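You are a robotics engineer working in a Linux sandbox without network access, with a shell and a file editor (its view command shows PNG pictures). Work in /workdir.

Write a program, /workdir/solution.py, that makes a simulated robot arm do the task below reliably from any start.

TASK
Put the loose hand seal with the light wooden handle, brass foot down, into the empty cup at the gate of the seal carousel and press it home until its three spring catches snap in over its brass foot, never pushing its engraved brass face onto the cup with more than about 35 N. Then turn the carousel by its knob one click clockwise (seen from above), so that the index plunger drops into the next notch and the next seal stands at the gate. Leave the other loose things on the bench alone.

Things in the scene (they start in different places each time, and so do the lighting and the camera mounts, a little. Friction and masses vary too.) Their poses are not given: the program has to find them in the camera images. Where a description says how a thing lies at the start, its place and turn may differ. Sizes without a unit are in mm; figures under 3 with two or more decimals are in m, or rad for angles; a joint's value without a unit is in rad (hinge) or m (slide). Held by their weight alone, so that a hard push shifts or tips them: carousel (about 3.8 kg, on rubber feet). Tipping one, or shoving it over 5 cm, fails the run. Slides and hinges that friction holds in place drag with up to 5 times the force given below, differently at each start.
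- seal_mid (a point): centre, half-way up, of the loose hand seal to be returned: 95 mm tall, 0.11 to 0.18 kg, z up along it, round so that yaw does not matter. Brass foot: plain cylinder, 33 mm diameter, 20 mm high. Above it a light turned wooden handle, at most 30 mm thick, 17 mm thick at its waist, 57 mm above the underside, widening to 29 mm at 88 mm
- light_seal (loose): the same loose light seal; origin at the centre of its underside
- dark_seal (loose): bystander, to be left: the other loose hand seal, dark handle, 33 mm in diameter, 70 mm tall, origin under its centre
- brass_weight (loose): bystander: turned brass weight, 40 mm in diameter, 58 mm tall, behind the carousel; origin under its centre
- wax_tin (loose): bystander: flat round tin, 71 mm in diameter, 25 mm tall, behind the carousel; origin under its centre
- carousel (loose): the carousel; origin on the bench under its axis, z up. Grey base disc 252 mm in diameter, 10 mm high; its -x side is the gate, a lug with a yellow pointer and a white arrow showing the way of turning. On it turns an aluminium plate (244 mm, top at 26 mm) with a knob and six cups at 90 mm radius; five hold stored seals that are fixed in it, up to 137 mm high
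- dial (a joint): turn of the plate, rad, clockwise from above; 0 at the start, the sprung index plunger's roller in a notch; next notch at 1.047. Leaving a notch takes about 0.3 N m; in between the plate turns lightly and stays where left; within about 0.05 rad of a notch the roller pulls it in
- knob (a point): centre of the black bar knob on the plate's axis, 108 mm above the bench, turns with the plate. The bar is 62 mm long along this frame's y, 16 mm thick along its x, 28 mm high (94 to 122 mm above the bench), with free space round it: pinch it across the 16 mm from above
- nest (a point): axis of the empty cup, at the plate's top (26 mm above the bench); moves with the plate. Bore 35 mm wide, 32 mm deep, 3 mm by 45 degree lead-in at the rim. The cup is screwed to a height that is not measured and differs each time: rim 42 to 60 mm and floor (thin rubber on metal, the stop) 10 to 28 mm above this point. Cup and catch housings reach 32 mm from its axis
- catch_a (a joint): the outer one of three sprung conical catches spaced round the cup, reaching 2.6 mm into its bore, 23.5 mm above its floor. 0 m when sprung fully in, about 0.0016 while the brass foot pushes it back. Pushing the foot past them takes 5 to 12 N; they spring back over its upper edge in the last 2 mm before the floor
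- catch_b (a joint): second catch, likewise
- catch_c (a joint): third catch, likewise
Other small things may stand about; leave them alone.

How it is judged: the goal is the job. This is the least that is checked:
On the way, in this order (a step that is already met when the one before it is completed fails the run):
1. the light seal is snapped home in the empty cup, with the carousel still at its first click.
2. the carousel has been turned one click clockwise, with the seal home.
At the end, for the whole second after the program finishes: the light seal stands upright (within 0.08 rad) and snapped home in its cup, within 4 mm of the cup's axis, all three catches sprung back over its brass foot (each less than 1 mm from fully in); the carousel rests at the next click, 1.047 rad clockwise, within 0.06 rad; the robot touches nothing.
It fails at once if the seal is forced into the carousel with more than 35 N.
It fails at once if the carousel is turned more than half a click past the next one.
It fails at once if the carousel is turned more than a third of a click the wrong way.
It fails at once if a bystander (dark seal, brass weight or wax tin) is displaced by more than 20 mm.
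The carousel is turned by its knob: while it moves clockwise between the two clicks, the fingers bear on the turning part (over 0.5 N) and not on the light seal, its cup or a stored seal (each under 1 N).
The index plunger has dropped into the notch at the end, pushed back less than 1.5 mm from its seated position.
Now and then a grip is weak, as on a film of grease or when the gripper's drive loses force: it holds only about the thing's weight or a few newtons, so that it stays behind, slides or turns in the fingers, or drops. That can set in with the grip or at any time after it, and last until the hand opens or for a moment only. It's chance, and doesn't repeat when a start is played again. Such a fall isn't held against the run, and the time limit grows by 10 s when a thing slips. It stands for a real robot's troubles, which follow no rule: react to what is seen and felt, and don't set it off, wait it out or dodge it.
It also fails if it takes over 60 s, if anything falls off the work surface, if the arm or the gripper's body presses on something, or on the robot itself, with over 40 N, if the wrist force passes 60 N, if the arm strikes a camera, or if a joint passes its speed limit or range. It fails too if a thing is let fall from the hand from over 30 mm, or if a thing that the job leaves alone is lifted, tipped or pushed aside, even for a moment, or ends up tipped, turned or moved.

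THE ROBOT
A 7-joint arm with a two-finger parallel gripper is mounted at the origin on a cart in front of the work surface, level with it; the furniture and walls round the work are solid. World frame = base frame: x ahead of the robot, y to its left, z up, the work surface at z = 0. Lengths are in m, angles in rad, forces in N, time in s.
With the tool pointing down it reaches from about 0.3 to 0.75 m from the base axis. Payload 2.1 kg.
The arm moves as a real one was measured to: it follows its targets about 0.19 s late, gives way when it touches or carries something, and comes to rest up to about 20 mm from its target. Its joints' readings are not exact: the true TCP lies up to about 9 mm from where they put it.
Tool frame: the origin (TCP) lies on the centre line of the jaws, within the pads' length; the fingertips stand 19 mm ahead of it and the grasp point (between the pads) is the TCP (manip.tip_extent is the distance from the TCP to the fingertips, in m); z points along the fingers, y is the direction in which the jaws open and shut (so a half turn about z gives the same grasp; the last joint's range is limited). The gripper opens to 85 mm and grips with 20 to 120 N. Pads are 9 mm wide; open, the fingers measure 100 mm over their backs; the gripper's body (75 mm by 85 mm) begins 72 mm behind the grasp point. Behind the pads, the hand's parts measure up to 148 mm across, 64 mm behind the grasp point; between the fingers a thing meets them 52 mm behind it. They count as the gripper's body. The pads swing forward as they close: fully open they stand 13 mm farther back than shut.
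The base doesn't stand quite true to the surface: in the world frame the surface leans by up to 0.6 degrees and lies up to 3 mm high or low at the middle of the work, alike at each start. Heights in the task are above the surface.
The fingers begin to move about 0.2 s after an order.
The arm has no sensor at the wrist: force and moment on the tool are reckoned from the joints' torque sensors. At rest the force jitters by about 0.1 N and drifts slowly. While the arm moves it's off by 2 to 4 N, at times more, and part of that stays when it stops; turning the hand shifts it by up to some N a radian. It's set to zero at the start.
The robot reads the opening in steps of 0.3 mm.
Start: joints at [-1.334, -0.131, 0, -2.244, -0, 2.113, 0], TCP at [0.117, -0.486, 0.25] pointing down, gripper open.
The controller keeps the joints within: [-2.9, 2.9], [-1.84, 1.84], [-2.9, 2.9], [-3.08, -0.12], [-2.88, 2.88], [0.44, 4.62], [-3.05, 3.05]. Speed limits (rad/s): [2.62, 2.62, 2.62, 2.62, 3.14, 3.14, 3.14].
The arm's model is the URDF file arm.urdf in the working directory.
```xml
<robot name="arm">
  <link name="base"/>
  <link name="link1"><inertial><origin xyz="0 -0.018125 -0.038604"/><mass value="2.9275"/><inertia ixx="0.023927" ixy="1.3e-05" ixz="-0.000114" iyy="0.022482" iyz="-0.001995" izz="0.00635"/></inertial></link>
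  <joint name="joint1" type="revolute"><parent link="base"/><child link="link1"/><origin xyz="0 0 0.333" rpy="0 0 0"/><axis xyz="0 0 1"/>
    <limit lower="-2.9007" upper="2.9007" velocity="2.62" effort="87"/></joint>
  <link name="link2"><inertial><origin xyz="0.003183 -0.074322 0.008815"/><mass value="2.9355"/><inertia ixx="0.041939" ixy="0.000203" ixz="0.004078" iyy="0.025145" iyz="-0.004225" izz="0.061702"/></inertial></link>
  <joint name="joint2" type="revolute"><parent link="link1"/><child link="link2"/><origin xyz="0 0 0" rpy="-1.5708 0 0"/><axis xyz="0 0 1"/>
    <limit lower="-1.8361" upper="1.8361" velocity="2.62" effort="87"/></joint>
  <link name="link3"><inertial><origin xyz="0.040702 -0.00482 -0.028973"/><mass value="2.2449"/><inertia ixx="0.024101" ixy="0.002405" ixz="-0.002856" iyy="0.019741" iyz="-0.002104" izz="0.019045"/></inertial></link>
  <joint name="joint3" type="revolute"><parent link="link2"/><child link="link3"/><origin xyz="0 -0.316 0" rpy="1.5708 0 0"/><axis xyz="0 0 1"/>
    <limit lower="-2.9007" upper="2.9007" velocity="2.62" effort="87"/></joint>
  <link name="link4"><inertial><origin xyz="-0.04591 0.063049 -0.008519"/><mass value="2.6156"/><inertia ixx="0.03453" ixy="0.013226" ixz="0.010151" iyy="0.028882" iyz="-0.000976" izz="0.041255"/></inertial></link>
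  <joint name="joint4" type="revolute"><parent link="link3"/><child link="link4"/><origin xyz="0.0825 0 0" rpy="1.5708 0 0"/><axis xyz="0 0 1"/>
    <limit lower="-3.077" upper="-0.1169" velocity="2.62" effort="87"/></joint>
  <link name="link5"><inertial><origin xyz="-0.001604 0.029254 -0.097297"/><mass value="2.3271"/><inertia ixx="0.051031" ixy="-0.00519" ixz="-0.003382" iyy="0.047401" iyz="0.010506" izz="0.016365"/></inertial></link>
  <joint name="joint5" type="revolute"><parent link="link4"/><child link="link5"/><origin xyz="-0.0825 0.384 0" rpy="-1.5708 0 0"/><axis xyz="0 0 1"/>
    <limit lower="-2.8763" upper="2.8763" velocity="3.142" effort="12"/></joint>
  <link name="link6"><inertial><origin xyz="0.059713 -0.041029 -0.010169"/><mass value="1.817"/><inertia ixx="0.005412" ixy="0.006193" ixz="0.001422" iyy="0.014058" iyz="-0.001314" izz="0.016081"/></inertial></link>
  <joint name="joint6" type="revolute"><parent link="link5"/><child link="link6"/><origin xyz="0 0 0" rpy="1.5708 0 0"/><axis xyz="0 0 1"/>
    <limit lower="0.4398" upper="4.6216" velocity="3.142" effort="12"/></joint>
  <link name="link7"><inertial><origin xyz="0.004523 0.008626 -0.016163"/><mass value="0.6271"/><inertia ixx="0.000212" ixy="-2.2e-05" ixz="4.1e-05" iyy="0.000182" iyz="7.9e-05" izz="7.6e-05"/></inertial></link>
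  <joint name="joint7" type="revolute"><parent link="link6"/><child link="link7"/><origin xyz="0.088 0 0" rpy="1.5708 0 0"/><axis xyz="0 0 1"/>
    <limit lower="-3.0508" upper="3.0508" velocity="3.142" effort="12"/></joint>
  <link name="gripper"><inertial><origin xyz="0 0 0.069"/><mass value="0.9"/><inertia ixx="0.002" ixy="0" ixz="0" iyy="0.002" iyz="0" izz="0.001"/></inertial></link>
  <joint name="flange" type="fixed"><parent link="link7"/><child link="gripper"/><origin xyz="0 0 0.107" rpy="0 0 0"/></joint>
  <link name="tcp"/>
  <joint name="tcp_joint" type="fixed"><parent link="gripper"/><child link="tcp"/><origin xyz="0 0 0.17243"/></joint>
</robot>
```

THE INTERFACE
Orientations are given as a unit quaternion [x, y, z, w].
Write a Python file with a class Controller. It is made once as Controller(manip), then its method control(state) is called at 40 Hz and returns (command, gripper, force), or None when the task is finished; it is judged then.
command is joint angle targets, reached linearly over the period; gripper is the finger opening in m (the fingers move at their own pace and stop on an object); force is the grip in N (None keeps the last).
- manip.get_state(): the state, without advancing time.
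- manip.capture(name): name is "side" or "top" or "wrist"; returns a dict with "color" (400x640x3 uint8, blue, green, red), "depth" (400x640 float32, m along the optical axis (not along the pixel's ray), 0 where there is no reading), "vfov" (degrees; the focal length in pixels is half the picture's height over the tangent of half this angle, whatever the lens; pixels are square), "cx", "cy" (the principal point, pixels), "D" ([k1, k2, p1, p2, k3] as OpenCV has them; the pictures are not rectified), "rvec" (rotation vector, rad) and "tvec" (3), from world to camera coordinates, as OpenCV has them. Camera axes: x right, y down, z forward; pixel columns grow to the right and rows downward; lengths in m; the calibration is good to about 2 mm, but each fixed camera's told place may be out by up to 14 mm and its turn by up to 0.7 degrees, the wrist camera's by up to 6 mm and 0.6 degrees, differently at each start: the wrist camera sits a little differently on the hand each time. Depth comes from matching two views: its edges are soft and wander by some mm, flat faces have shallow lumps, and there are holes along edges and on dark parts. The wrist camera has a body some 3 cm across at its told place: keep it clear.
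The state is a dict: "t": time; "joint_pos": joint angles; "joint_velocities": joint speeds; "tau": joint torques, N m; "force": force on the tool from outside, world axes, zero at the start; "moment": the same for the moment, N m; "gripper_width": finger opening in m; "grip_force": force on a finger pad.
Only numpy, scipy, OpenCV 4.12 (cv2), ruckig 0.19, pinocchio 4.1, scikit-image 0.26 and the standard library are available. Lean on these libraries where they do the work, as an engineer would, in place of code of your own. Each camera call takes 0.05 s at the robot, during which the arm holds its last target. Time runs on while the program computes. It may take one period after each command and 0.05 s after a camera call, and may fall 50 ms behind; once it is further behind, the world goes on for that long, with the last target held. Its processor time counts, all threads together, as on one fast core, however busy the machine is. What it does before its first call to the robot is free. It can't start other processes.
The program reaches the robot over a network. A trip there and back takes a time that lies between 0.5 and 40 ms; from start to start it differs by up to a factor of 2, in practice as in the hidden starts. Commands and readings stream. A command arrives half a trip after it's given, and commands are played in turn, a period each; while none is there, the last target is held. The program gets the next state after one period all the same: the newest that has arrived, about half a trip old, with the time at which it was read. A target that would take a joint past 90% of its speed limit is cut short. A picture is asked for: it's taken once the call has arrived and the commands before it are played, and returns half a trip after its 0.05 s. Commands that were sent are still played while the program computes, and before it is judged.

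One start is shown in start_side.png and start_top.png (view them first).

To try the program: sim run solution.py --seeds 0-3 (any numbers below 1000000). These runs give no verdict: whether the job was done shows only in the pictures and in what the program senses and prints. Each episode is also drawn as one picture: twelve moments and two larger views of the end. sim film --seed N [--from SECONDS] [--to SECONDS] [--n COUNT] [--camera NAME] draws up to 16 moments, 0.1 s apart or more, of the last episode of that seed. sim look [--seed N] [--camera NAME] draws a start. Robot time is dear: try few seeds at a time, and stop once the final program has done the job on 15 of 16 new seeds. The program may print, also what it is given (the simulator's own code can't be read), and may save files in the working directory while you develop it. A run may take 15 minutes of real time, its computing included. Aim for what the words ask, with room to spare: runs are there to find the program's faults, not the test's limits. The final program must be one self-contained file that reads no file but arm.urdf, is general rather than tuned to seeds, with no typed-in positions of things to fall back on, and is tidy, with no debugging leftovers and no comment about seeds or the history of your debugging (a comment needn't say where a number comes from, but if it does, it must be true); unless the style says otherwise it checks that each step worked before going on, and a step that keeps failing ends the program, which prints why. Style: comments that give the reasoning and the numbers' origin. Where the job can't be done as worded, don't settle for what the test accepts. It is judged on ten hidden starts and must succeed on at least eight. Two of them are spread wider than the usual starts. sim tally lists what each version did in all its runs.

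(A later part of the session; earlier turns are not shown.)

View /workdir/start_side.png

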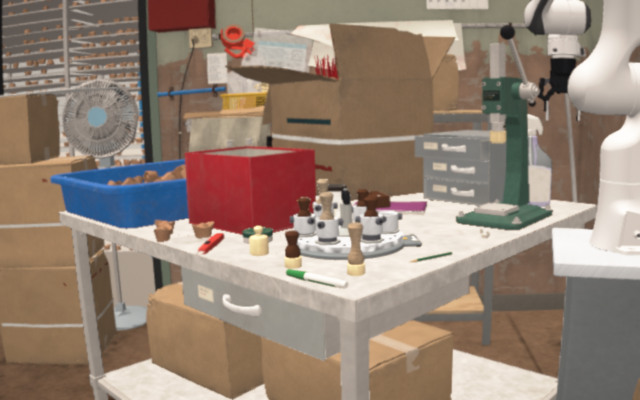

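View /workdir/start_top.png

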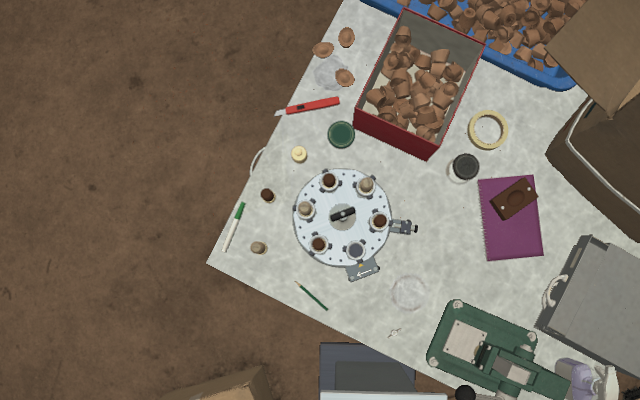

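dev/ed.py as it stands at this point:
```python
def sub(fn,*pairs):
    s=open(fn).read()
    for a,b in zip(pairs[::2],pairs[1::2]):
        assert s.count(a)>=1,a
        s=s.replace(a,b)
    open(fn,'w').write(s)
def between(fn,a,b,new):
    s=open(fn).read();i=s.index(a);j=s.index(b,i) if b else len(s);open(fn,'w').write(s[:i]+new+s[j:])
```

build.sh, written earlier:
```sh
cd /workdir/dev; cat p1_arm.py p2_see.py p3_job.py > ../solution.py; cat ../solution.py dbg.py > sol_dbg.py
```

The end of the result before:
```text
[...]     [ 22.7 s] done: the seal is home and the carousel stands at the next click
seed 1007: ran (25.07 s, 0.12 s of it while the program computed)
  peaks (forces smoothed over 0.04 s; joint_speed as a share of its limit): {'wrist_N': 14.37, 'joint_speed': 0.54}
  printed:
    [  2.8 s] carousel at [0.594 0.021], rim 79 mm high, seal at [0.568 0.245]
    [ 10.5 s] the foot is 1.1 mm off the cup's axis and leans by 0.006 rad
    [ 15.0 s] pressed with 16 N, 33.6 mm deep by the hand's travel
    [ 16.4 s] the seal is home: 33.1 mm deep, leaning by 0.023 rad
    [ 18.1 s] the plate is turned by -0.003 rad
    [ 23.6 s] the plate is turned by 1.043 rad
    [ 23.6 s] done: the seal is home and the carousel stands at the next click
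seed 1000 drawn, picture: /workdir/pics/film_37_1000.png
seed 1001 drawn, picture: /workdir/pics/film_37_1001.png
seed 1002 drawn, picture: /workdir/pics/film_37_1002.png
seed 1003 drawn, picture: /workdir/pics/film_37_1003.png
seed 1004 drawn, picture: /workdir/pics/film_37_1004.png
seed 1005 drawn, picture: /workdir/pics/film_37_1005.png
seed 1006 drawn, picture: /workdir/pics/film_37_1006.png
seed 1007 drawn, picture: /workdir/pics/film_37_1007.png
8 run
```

```bash
cd /workdir; sim run solution.py --seeds 1008-1015 | grep -v "peaks_\|drawn"; python - <<'E'
import cv2,glob,numpy as np
fs=[sorted(glob.glob('pics/film_*_%d.png'%s))[-1] for s in range(1000,1016)]
ims=[cv2.imread(f) for f in fs]
w=[cv2.resize(i[675:,:600],(480,360)) for i in ims]
cv2.imwrite('dev/v.png',np.vstack([np.hstack(w[i:i+4]) for i in range(0,16,4)]))
w=[cv2.resize(np.hstack([i[90:165,100:260],i[540:615,1000:1160]]),None,fx=3,fy=3,interpolation=cv2.INTER_CUBIC) for i in ims]
cv2.imwrite('dev/v2.png',np.vstack([np.hstack(w[i:i+2]) for i in range(0,16,2)]))
E
```

View /workdir/dev/v.png

View /workdir/dev/v2.png

```text
seed 1008: ran (25.64 s, 0.15 s of it while the program computed)
  peaks (forces smoothed over 0.04 s; joint_speed as a share of its limit): {'wrist_N': 15.93, 'joint_speed': 0.53}
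  printed:
    [  2.7 s] carousel at [0.54  0.012], rim 86 mm high, seal at [0.539 0.329]
    [ 11.8 s] the foot is 1.0 mm off the cup's axis and leans by 0.006 rad
    [ 15.7 s] pressed with 16 N, 33.4 mm deep by the hand's travel
    [ 17.1 s] the seal is home: 32.8 mm deep, leaning by 0.018 rad
    [ 18.7 s] the plate is turned by -0.001 rad
    [ 24.2 s] the plate is turned by 1.045 rad
    [ 24.2 s] done: the seal is home and the carousel stands at the next click
seed 1009: ran (24.89 s, 0.25 s of it while the program computed)
  peaks (forces smoothed over 0.04 s; joint_speed as a share of its limit): {'wrist_N': 15.78, 'joint_speed': 0.54}
  printed:
    [  3.0 s] carousel at [0.599 0.085], rim 83 mm high, seal at [0.595 0.273]
    [ 10.8 s] the foot is 1.4 mm off the cup's axis and leans by 0.011 rad
    [ 14.8 s] pressed with 16 N, 33.3 mm deep by the hand's travel
    [ 16.1 s] the seal is home: 33.0 mm deep, leaning by 0.025 rad
    [ 17.9 s] the plate is turned by -0.001 rad
    [ 23.4 s] the plate is turned by 1.044 rad
    [ 23.4 s] done: the seal is home and the carousel stands at the next click
seed 1010: ran (27.42 s, 0.2 s of it while the program computed)
  peaks (forces smoothed over 0.04 s; joint_speed as a share of its limit): {'wrist_N': 19.23, 'joint_speed': 0.54}
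  printed:
    [  2.8 s] carousel at [0.544 0.005], rim 84 mm high, seal at [0.463 0.348]
    [ 12.3 s] the foot is 1.3 mm off the cup's axis and leans by 0.006 rad
    [ 17.0 s] pressed with 16 N, 33.2 mm deep by the hand's travel
    [ 18.7 s] the seal is home: 32.9 mm deep, leaning by 0.017 rad
    [ 20.4 s] the plate is turned by -0.003 rad
    [ 25.9 s] the plate is turned by 1.045 rad
    [ 25.9 s] done: the seal is home and the carousel stands at the next click
seed 1011: ran (25.07 s, 0.16 s of it while the program computed)
  peaks (forces smoothed over 0.04 s; joint_speed as a share of its limit): {'wrist_N': 16.52, 'joint_speed': 0.54}
  printed:
    [  2.8 s] carousel at [0.551 0.058], rim 70 mm high, seal at [0.472 0.307]
    [ 10.5 s] the foot is 0.6 mm off the cup's axis and leans by 0.005 rad
    [ 15.0 s] pressed with 16 N, 33.6 mm deep by the hand's travel
    [ 16.4 s] the seal is home: 32.9 mm deep, leaning by 0.013 rad
    [ 18.2 s] the plate is turned by -0.021 rad
    [ 23.6 s] the plate is turned by 1.026 rad
    [ 23.6 s] done: the seal is home and the carousel stands at the next click
seed 1012: ran (25.62 s, 0.13 s of it while the program computed)
  peaks (forces smoothed over 0.04 s; joint_speed as a share of its limit): {'wrist_N': 16.67, 'joint_speed': 0.53}
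  printed:
    [  3.0 s] carousel at [0.583 0.096], rim 77 mm high, seal at [0.637 0.305]
    [ 11.7 s] the foot is 0.3 mm off the cup's axis and leans by 0.001 rad
    [ 15.7 s] pressed with 16 N, 33.5 mm deep by the hand's travel
    [ 17.1 s] the seal is home: 32.8 mm deep, leaning by 0.020 rad
    [ 18.8 s] the plate is turned by -0.003 rad
    [ 24.2 s] the plate is turned by 1.042 rad
    [ 24.2 s] done: the seal is home and the carousel stands at the next click
seed 1013: ran (24.82 s, 0.22 s of it while the program computed)
  peaks (forces smoothed over 0.04 s; joint_speed as a share of its limit): {'wrist_N': 14.66, 'joint_speed': 0.53}
  printed:
    [  2.7 s] carousel at [0.539 0.054], rim 81 mm high, seal at [0.626 0.222]
    [ 10.8 s] the foot is 0.6 mm off the cup's axis and leans by 0.004 rad
    [ 14.7 s] pressed with 16 N, 33.2 mm deep by the hand's travel
    [ 16.1 s] the seal is home: 32.8 mm deep, leaning by 0.017 rad
    [ 17.9 s] the plate is turned by 0.000 rad
    [ 23.4 s] the plate is turned by 1.043 rad
    [ 23.4 s] done: the seal is home and the carousel stands at the next click
seed 1014: ran (26.19 s, 0.12 s of it while the program computed)
  peaks (forces smoothed over 0.04 s; joint_speed as a share of its limit): {'wrist_N': 18.47, 'joint_speed': 0.53}
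  printed:
    [  2.6 s] carousel at [0.534 0.011], rim 78 mm high, seal at [0.571 0.315]
    [ 12.1 s] the foot is 2.4 mm off the cup's axis and leans by 0.002 rad
    [ 16.4 s] pressed with 16 N, 33.3 mm deep by the hand's travel
    [ 17.8 s] the seal is home: 33.0 mm deep, leaning by 0.013 rad
    [ 19.4 s] the plate is turned by -0.003 rad
    [ 24.7 s] the plate is turned by 1.045 rad
    [ 24.7 s] done: the seal is home and the carousel stands at the next click
seed 1015: ran (24.07 s, 0.12 s of it while the program computed)
  peaks (forces smoothed over 0.04 s; joint_speed as a share of its limit): {'wrist_N': 16.43, 'joint_speed': 0.53}
  printed:
    [  2.6 s] carousel at [0.541 0.003], rim 69 mm high, seal at [0.49  0.208]
    [ 10.3 s] the foot is 0.5 mm off the cup's axis and leans by 0.003 rad
    [ 14.3 s] pressed with 16 N, 33.2 mm deep by the hand's travel
    [ 15.7 s] the seal is home: 32.9 mm deep, leaning by 0.016 rad
    [ 17.4 s] the plate is turned by -0.002 rad
    [ 22.7 s] the plate is turned by 1.044 rad
    [ 22.7 s] done: the seal is home and the carousel stands at the next click
8 run
```

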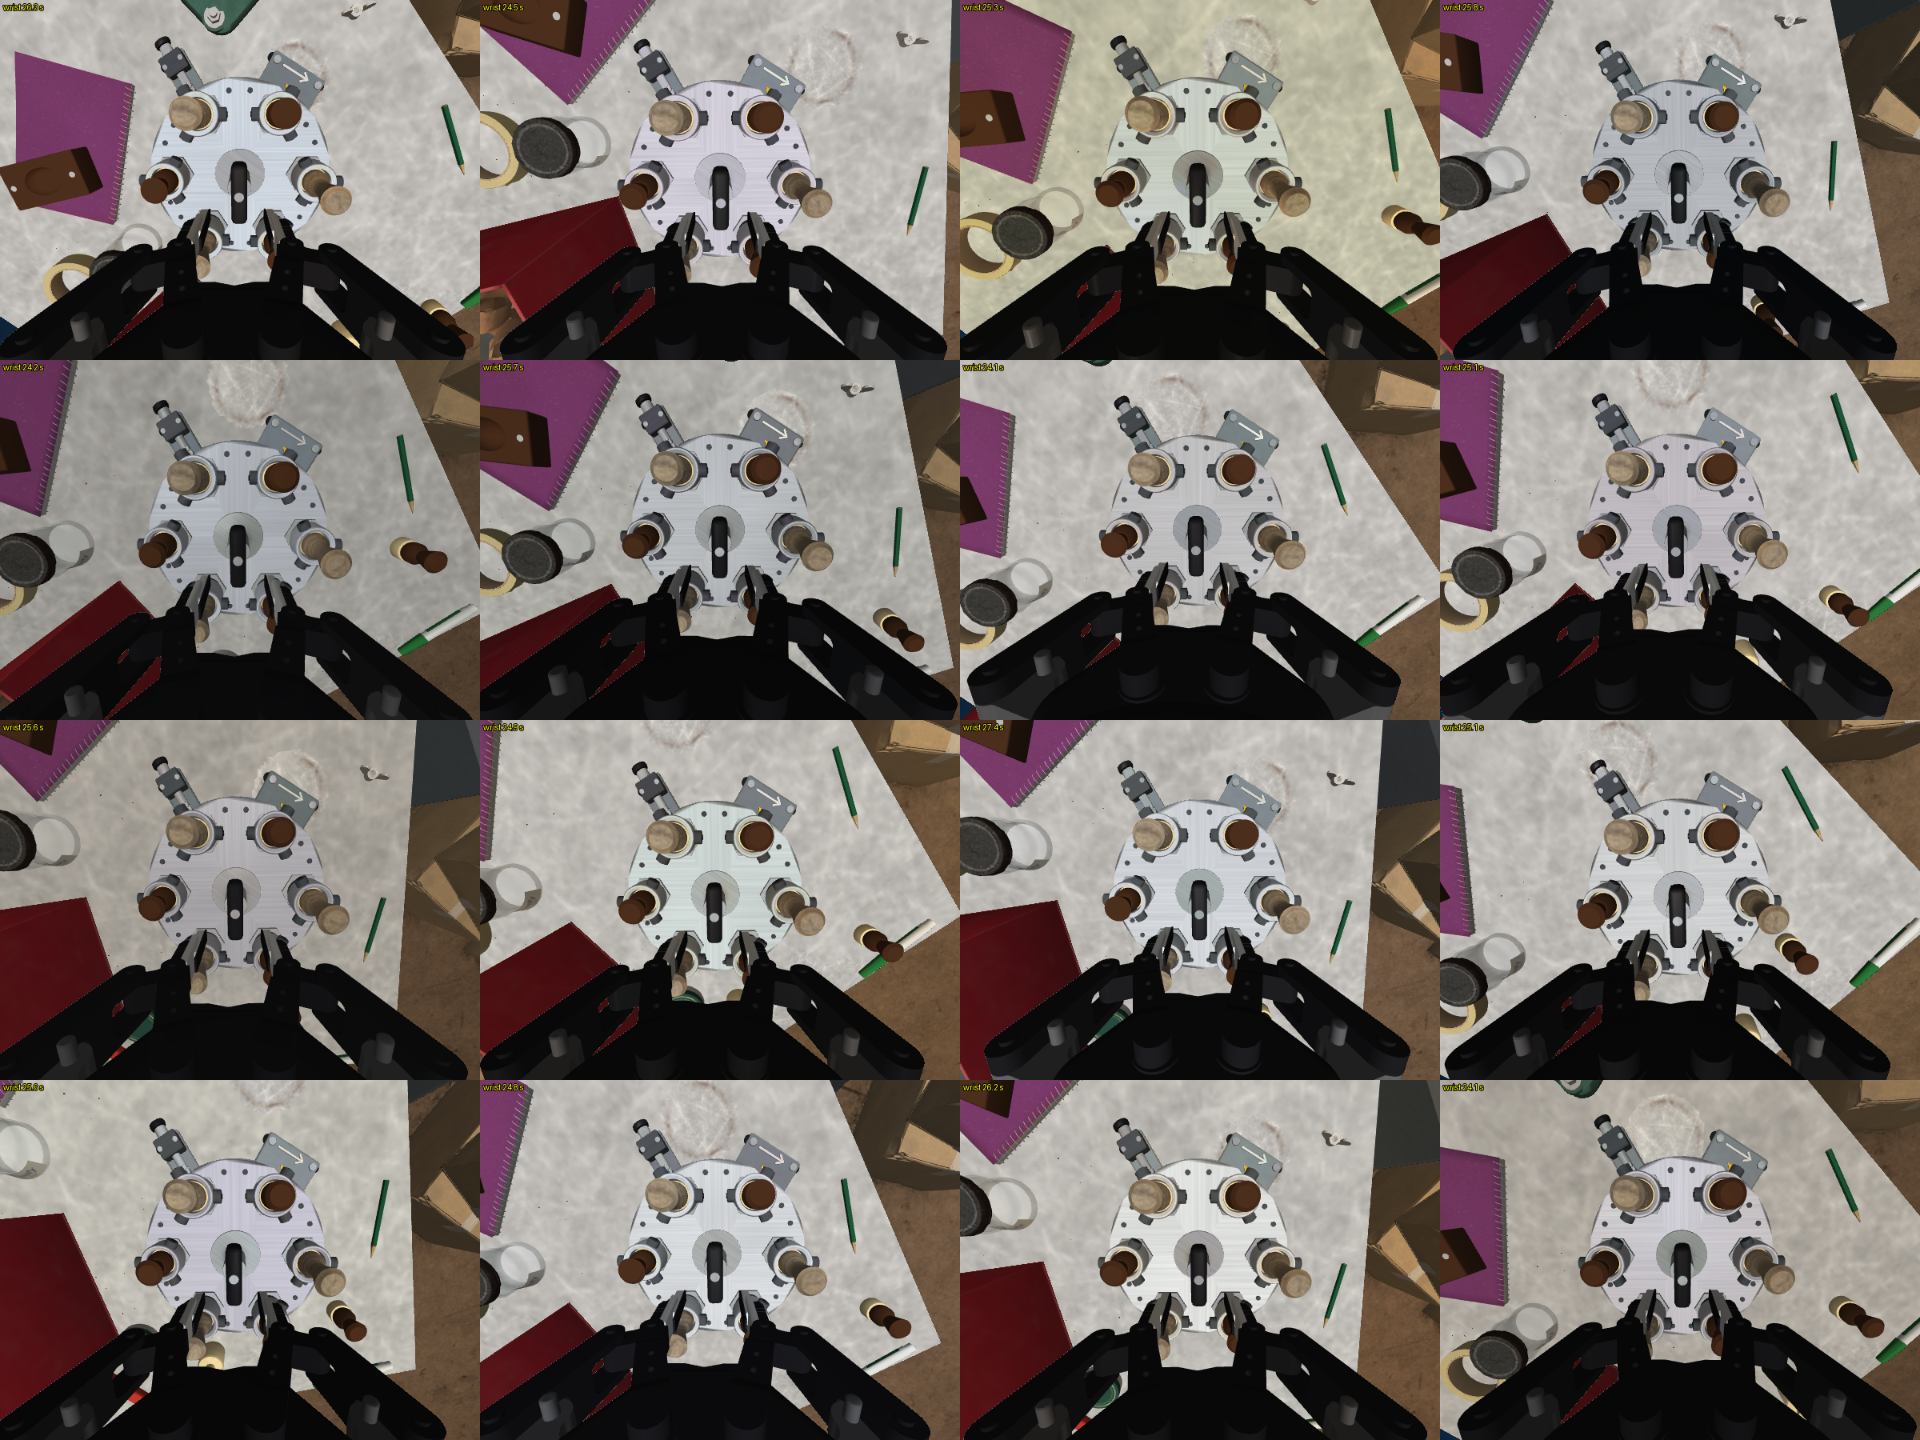

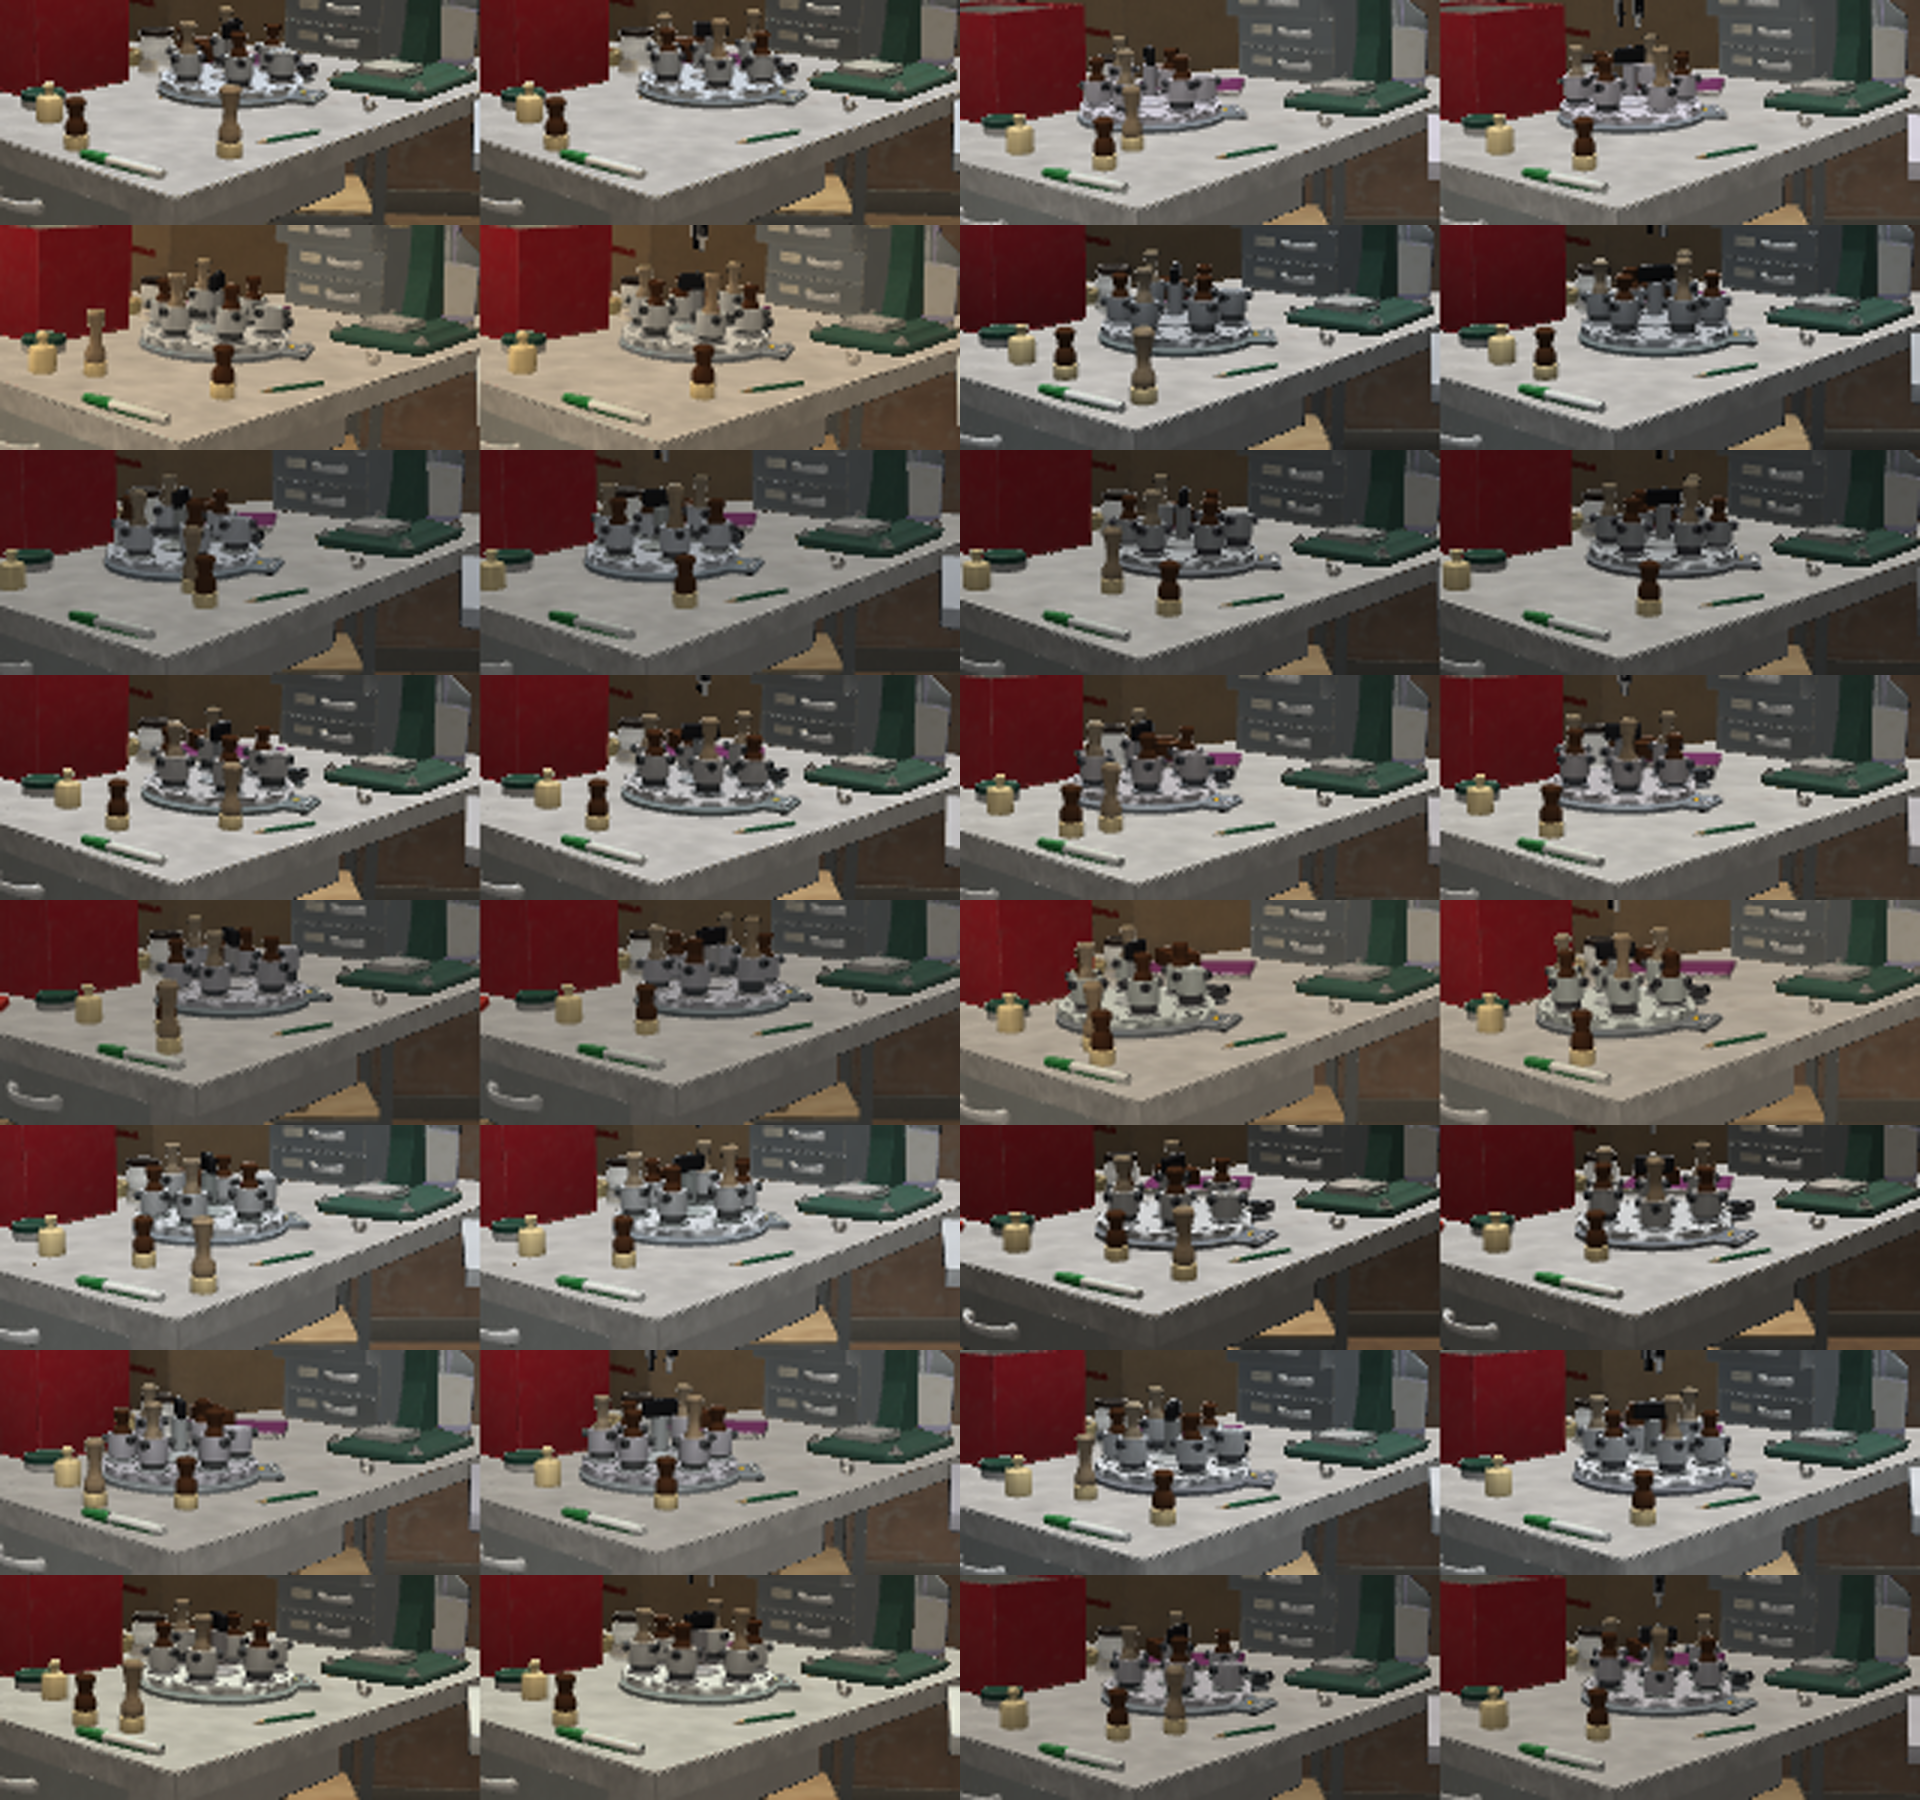

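```bash
cd /workdir; sim tally; sed -n '1,/^# -* the job/p' solution.py | head -215; grep -n -i "seed\|debug\|pickle\|open(\"" solution.py; wc -l solution.py
```

```text
versions 1-5: 11 runs
version 6, dev/f_grease.py: 1 runs, on seeds 5; peak wrist force 4 N, highest fall 5 mm, largest shift of a thing to be left alone 0 mm
version 7, dev/f_climb.py: 1 runs, on seeds 6; peak wrist force 21 N, highest fall 34 mm, largest shift of a thing to be left alone 0 mm
version 8, dev/f_press.py: 1 runs, on seeds 8; peak wrist force 12 N, highest fall 0 mm, largest shift of a thing to be left alone 0 mm
version 9, dev/f_knob.py: 1 runs, on seeds 10; peak wrist force 23 N, highest fall 0 mm, largest shift of a thing to be left alone 0 mm
version 10, dev/f_grease.py: 2 runs, on seeds 5,11; peak wrist force 16 N, highest fall 5 mm, largest shift of a thing to be left alone 0 mm
version 11, dev/f_climb.py: 3 runs, on seeds 6,12-13; peak wrist force 16 N, highest fall 36 mm, largest shift of a thing to be left alone 0 mm
version 12, dev/f_grease.py: 2 runs, on seeds 5,14; peak wrist force 17 N, highest fall 5 mm, largest shift of a thing to be left alone 0 mm
version 13, dev/f_climb.py: 2 runs, on seeds 15,17; peak wrist force 17 N, highest fall 9 mm, largest shift of a thing to be left alone 0 mm
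version 14, dev/f_climb.py: 2 runs, on seeds 6,12; peak wrist force 16 N, highest fall 34 mm, largest shift of a thing to be left alone 0 mm
version 15, dev/f_climb.py: 1 runs, on seeds 6; peak wrist force 17 N, highest fall 28 mm, largest shift of a thing to be left alone 0 mm
version 16, dev/f_low.py: 2 runs, on seeds 16,18; peak wrist force 19 N, highest fall 5 mm, largest shift of a thing to be left alone 0 mm
version 17, solution.py as it stands: 16 runs, on seeds 1000-1015; peak wrist force 19 N, highest fall 0 mm, largest shift of a thing to be left alone 0 mm
"""Return the light seal to the carousel's empty cup, then index the carousel one click.

The top camera says roughly where things are. Everything that needs millimetres is
measured with the wrist camera from close by, in the same picture as the fingers or the
held seal, so that the errors of the joints and of the camera mount drop out. The job is
a generator that yields once per control period; each step is checked before the next.
"""
from collections import deque, namedtuple
from contextlib import suppress
from itertools import product

import cv2
import numpy as np
import pinocchio as pin
import ruckig
from scipy import ndimage
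from scipy.interpolate import CubicSpline
from scipy.optimize import least_squares
from skimage.graph import route_through_array

DT = 0.025
MM = 0.001
UP = np.array([0.0, 0.0, 1.0])


def nearest_half_turn(angle, reference):
    """The angle, give or take half turns, that is nearest to the reference."""
    return angle + np.pi * round((reference - angle) / np.pi)


def heading(vector):
    return np.arctan2(vector[1], vector[0])


def lean_of(axis):
    return np.arctan2(np.hypot(axis[0], axis[1]), axis[2])


def along(angle):
    return np.array([np.cos(angle), np.sin(angle), 0.0])


def unit(vector):
    return vector / np.linalg.norm(vector)


def at_height(point, z):
    return np.array([point[0], point[1], z])


def pointing_down(yaw):
    """Tool orientation with the fingers down and the tool's x axis at this heading."""
    return pin.exp3(yaw * UP) @ np.diag([1.0, -1.0, -1.0])


def rotation_onto(a, b):
    """The least rotation that takes unit vector a to unit vector b."""
    return pin.Quaternion.FromTwoVectors(a, b).matrix()


class Failure(Exception):
    """A step did not work; the message says why."""


# ------------------------------------------------------------------------------ the arm

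class Arm:
    """Kinematics, and a servo that makes the soft, sticky arm follow `self.q` closely.

    The arm behaves like a spring and damper in the joints plus one at the flange, with dry
    joint friction that leaves it 10 to 30 mrad short. The figures are rounded from a fit of
    that model to a logged free motion. The servo works out the torque that friction, damping
    and inertia will take and offsets the target by that torque over the stiffness.
    """
    JOINT_STIFFNESS = np.diag([40.0, 30, 50, 25, 35, 25, 10])
    JOINT_DAMPING = np.diag([5.0, 6.2, 5, 5.4, 3.2, 1.8, 0.95])
    FLANGE_STIFFNESS = np.diag([380.0, 380, 380, 14, 14, 14])
    FLANGE_DAMPING = np.diag([33.0, 33, 33, 1.8, 1.8, 1.8])
    FRICTION = np.array([0.76, 1.1, 0.7, 0.92, 0.7, 0.85, 0.44])
    ROTOR_INERTIA = np.array([0.11, 0.3, 0.09, 0.16, 0.1, 0.05, 0.05])
    SAG = 2.5               # N that the arm's own gravity compensation leaves uncarried
    LAG = 0.125             # s from command to reading once the damping is fed forward
    GAIN = 0.6              # stiffness added by feedback; the lag leaves no room for much more
    LOWER = np.array([-2.9, -1.84, -2.9, -3.08, -2.88, 0.44, -3.05]) + 0.06
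    UPPER = np.array([2.9, 1.84, 2.9, -0.12, 2.88, 4.62, 3.05]) - 0.06
    # Balls that cover wrist, forearm and elbow: the joint each moves with, and its centre in mm.
    BALLS = ((7, (0, 0, 50)), (7, (0, 0, 0)), (6, (0, 0, 0)), (5, (0, 70, 0)), (5, (0, 60, -70)),
             (5, (0, 35, -140)), (5, (0, 10, -200)), (5, (0, 0, -260)), (5, (0, 0, -320)), (4, (0, 0, 0)))
    BALL_RADIUS = 70 * MM

    def __init__(self):
        self.model = pin.buildModelFromUrdf("arm.urdf")
        self.model.armature[:] = self.ROTOR_INERTIA
        self.data = self.model.createData()
        self.tcp = self.model.getFrameId("tcp")
        self.flange = self.model.getFrameId("gripper")
        self.q = None
        self.history = deque(maxlen=16)
        self.velocity = np.zeros(7)
        self.sliding = np.zeros(7)      # which way each joint's friction is taken up, -1 to 1
        self.trim = np.zeros(7)         # integral torque
        self.error = np.zeros(7)
        self.touching = False           # in contact errors are not integrated away
        self.pressing = False

    def fk(self, q):
        pin.framesForwardKinematics(self.model, self.data, q)
        frame = self.data.oMf[self.tcp]
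        return frame.translation.copy(), frame.rotation.copy()

    def jacobian(self, q, frame):
        return pin.computeFrameJacobian(self.model, self.data, q, frame, pin.LOCAL_WORLD_ALIGNED)

    def ik(self, position, rotation, q):
        """Joints for a pose, starting from q. The third joint, the spare one, stays as it is."""
        for _ in range(80):
            p, r = self.fk(q)
            miss = np.r_[position - p, pin.log3(rotation @ r.T)]
            if np.abs(miss).max() < 1e-5:
                if np.all(q > self.LOWER) and np.all(q < self.UPPER):
                    return q
                break
            jac = self.jacobian(q, self.tcp) * (np.arange(7) != 2)
            step = jac.T @ np.linalg.solve(jac @ jac.T + 1e-5 * np.eye(6), miss)
            q = q + step * 0.2 / max(np.abs(step).max(), 0.2)
        raise Failure(f"the arm cannot reach {np.round(position, 3)}")

    def command(self, state):
        """The joint targets to send this period."""
        t, q = state["t"], np.asarray(state["joint_pos"])
        velocity = (self.q - self.history[-1][1]) / DT if self.history else np.zeros(7)
        acceleration = np.clip((velocity - self.velocity) / DT, -6, 6)
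        self.velocity = velocity
        self.history.append((t, self.q))
        times, targets = map(np.array, zip(*self.history))
        error = np.array([np.interp(t - self.LAG, times, column) for column in targets.T]) - q
        self.error = error

        jac = self.jacobian(q, self.flange)
        stiffness = self.JOINT_STIFFNESS + jac.T @ self.FLANGE_STIFFNESS @ jac
        damping = self.JOINT_DAMPING + jac.T @ self.FLANGE_DAMPING @ jac
        # Friction is taken up the way a joint is to move or, standing, the way it is off.
        drive = velocity * DT / 0.0004
        if not self.touching:
            off = error - np.clip(error, -0.0003, 0.0003)
            drive += off * DT * 5000
            # The lag is not known well enough to trust the error of a fast move.
            if np.abs(velocity).max() < 0.25:
                self.trim += DT * np.diag(stiffness) * np.clip(off, -0.006, 0.006)
                self.trim = np.clip(self.trim, -self.FRICTION, self.FRICTION)
        self.sliding = np.clip(self.sliding + np.clip(drive, -0.5, 0.5), -1, 1)

        # Less than the whole friction is offset: more than the whole would make a joint hunt.
        torque = (pin.crba(self.model, self.data, q) @ acceleration + damping @ velocity
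                  + 0.85 * self.FRICTION * self.sliding + self.trim + self.SAG * jac[2]
                  + self.GAIN * stiffness @ error)
        if self.pressing:
            # A target sunk below a blocked hand would also shove and twist it, the stiffness
            # being skew. That part of the error is turned into a purely vertical 1 N/mm.
            jac = self.jacobian(q, self.tcp)
            sunk = jac[2] @ error
            torque += sunk * (1000.0 * jac[2] - (1 + self.GAIN) * stiffness @ np.linalg.pinv(jac)[:, 2])
        return np.clip(self.q + np.linalg.solve(stiffness, torque), self.LOWER - 0.03, self.UPPER + 0.03)

    @staticmethod
    def timed(path, length, speed):
        """Sample an evenly spaced joint path once a period, starting and ending smoothly."""
        # Each stretch takes what the TCP's speed, 1.5 rad/s at a joint or 4 rad/s^2 in a bend allow.
        bend = np.abs(np.diff(path, 2, axis=0)).max(1)
        times = np.maximum(np.abs(np.diff(path, axis=0)).max(1) / 1.5, np.sqrt(np.r_[bend, bend[-1]] / 4))
        times = np.maximum(times, max(length / len(times) / speed, 1e-4))
        times = ndimage.gaussian_filter1d(ndimage.maximum_filter1d(times, 5), 2.0, mode="nearest")
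        clock = np.r_[0, np.cumsum(times)]
        # Ruckig runs that clock up to full rate and down again, in about 0.45 s each.
        request, profile = ruckig.InputParameter(1), ruckig.Trajectory(1)
        request.current_position, request.target_position = [0.0], [clock[-1]]
        request.max_velocity, request.max_acceleration, request.max_jerk = [1.0], [3.2], [22.0]
        ruckig.Ruckig(1).calculate(request, profile)
        ticks = np.linspace(0, profile.duration, int(profile.duration / DT) + 2)[1:]
        return CubicSpline(clock, path)([profile.at_time(tick)[0][0] for tick in ticks])


# --------------------------------------------------------------------------- perception
# The bench frame is the base frame set level and with the bench at z = 0.

SEAL_HEIGHT = 95 * MM
HEAD_HEIGHT = 88 * MM
FOOT_RADIUS = 16.5 * MM
CUP_DEPTH = 32 * MM
CUP_CIRCLE = 90 * MM
BASE_RADIUS = 126 * MM
KNOB_TOP = 122 * MM
CLICK = np.pi / 3
# (radius, height) outlines. The seal's: the task's sizes, filled in from wrist depth pictures.
SEAL_OUTLINE = MM * np.array([
    [0, 0], [16.5, 0], [16.5, 20], [14, 20.2], [15, 27], [14.8, 33], [12, 39.5], [9.6, 45],
    [8.5, 54], [8.5, 58], [10, 67], [12, 77], [14.5, 88], [13.3, 92.5], [10, 95], [0, 95]])
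# The cup's, from its rim down. The floor is left out: in a cup screwed low the picture shows
# a disc well above the true stop.
CUP_OUTLINE = MM * np.array([[17.5, -18], [17.5, -3], [20.5, 0], [22.5, 0], [22.5, -28]])


def outline_distance(points, origin, axis, outline):
    """Distance of points from the surface got by spinning an outline about an axis."""
    height = (points - origin) @ axis
    radius = np.linalg.norm(points - origin - height[:, None] * axis, axis=1)
    edge = np.diff(outline, axis=0)
    dr, dh = radius[:, None] - outline[:-1, 0], height[:, None] - outline[:-1, 1]
    share = np.clip((dr * edge[:, 0] + dh * edge[:, 1]) / (edge ** 2).sum(1), 0, 1)
    return np.sqrt(((dr - share * edge[:, 0]) ** 2 + (dh - share * edge[:, 1]) ** 2).min(1))


def box_distance(points, low, high):
    """Distance of points from a box whose corners are given in mm; 0 inside."""
    return np.linalg.norm(points - np.clip(points, MM * np.array(low), MM * np.array(high)), axis=1)
1218 solution.py
```

```bash
cd /workdir; cp solution.py dev/tested.py; cd dev; python - <<'E'
from ed import *
sub('p1_arm.py','''    joint friction that leaves it 10 to 30 mrad short. The figures are rounded from a fit of
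    that model to a logged free motion. The servo works out the torque that friction, damping
    and inertia will take and offsets the target by that torque over the stiffness.
''','''    joint friction that leaves it 10 to 30 mrad short. The joint stiffnesses are assumed, being
    usual for such an arm; the model's other figures are rounded from fits to logged free motion.
    The servo works out the torque that friction, damping and inertia will take and offsets the
    target by that torque over the stiffness.
''')
E
sh build.sh; python - <<'E'
import ast
def code(f):
    t=ast.parse(open(f).read())
    for n in ast.walk(t):
        if isinstance(n,(ast.Module,ast.ClassDef,ast.FunctionDef)) and ast.get_docstring(n): n.body=n.body[1:]
    return ast.dump(t)
print('same code as tested:',code('tested.py')==code('../solution.py'))
E
```

```text
same code as tested: True
```

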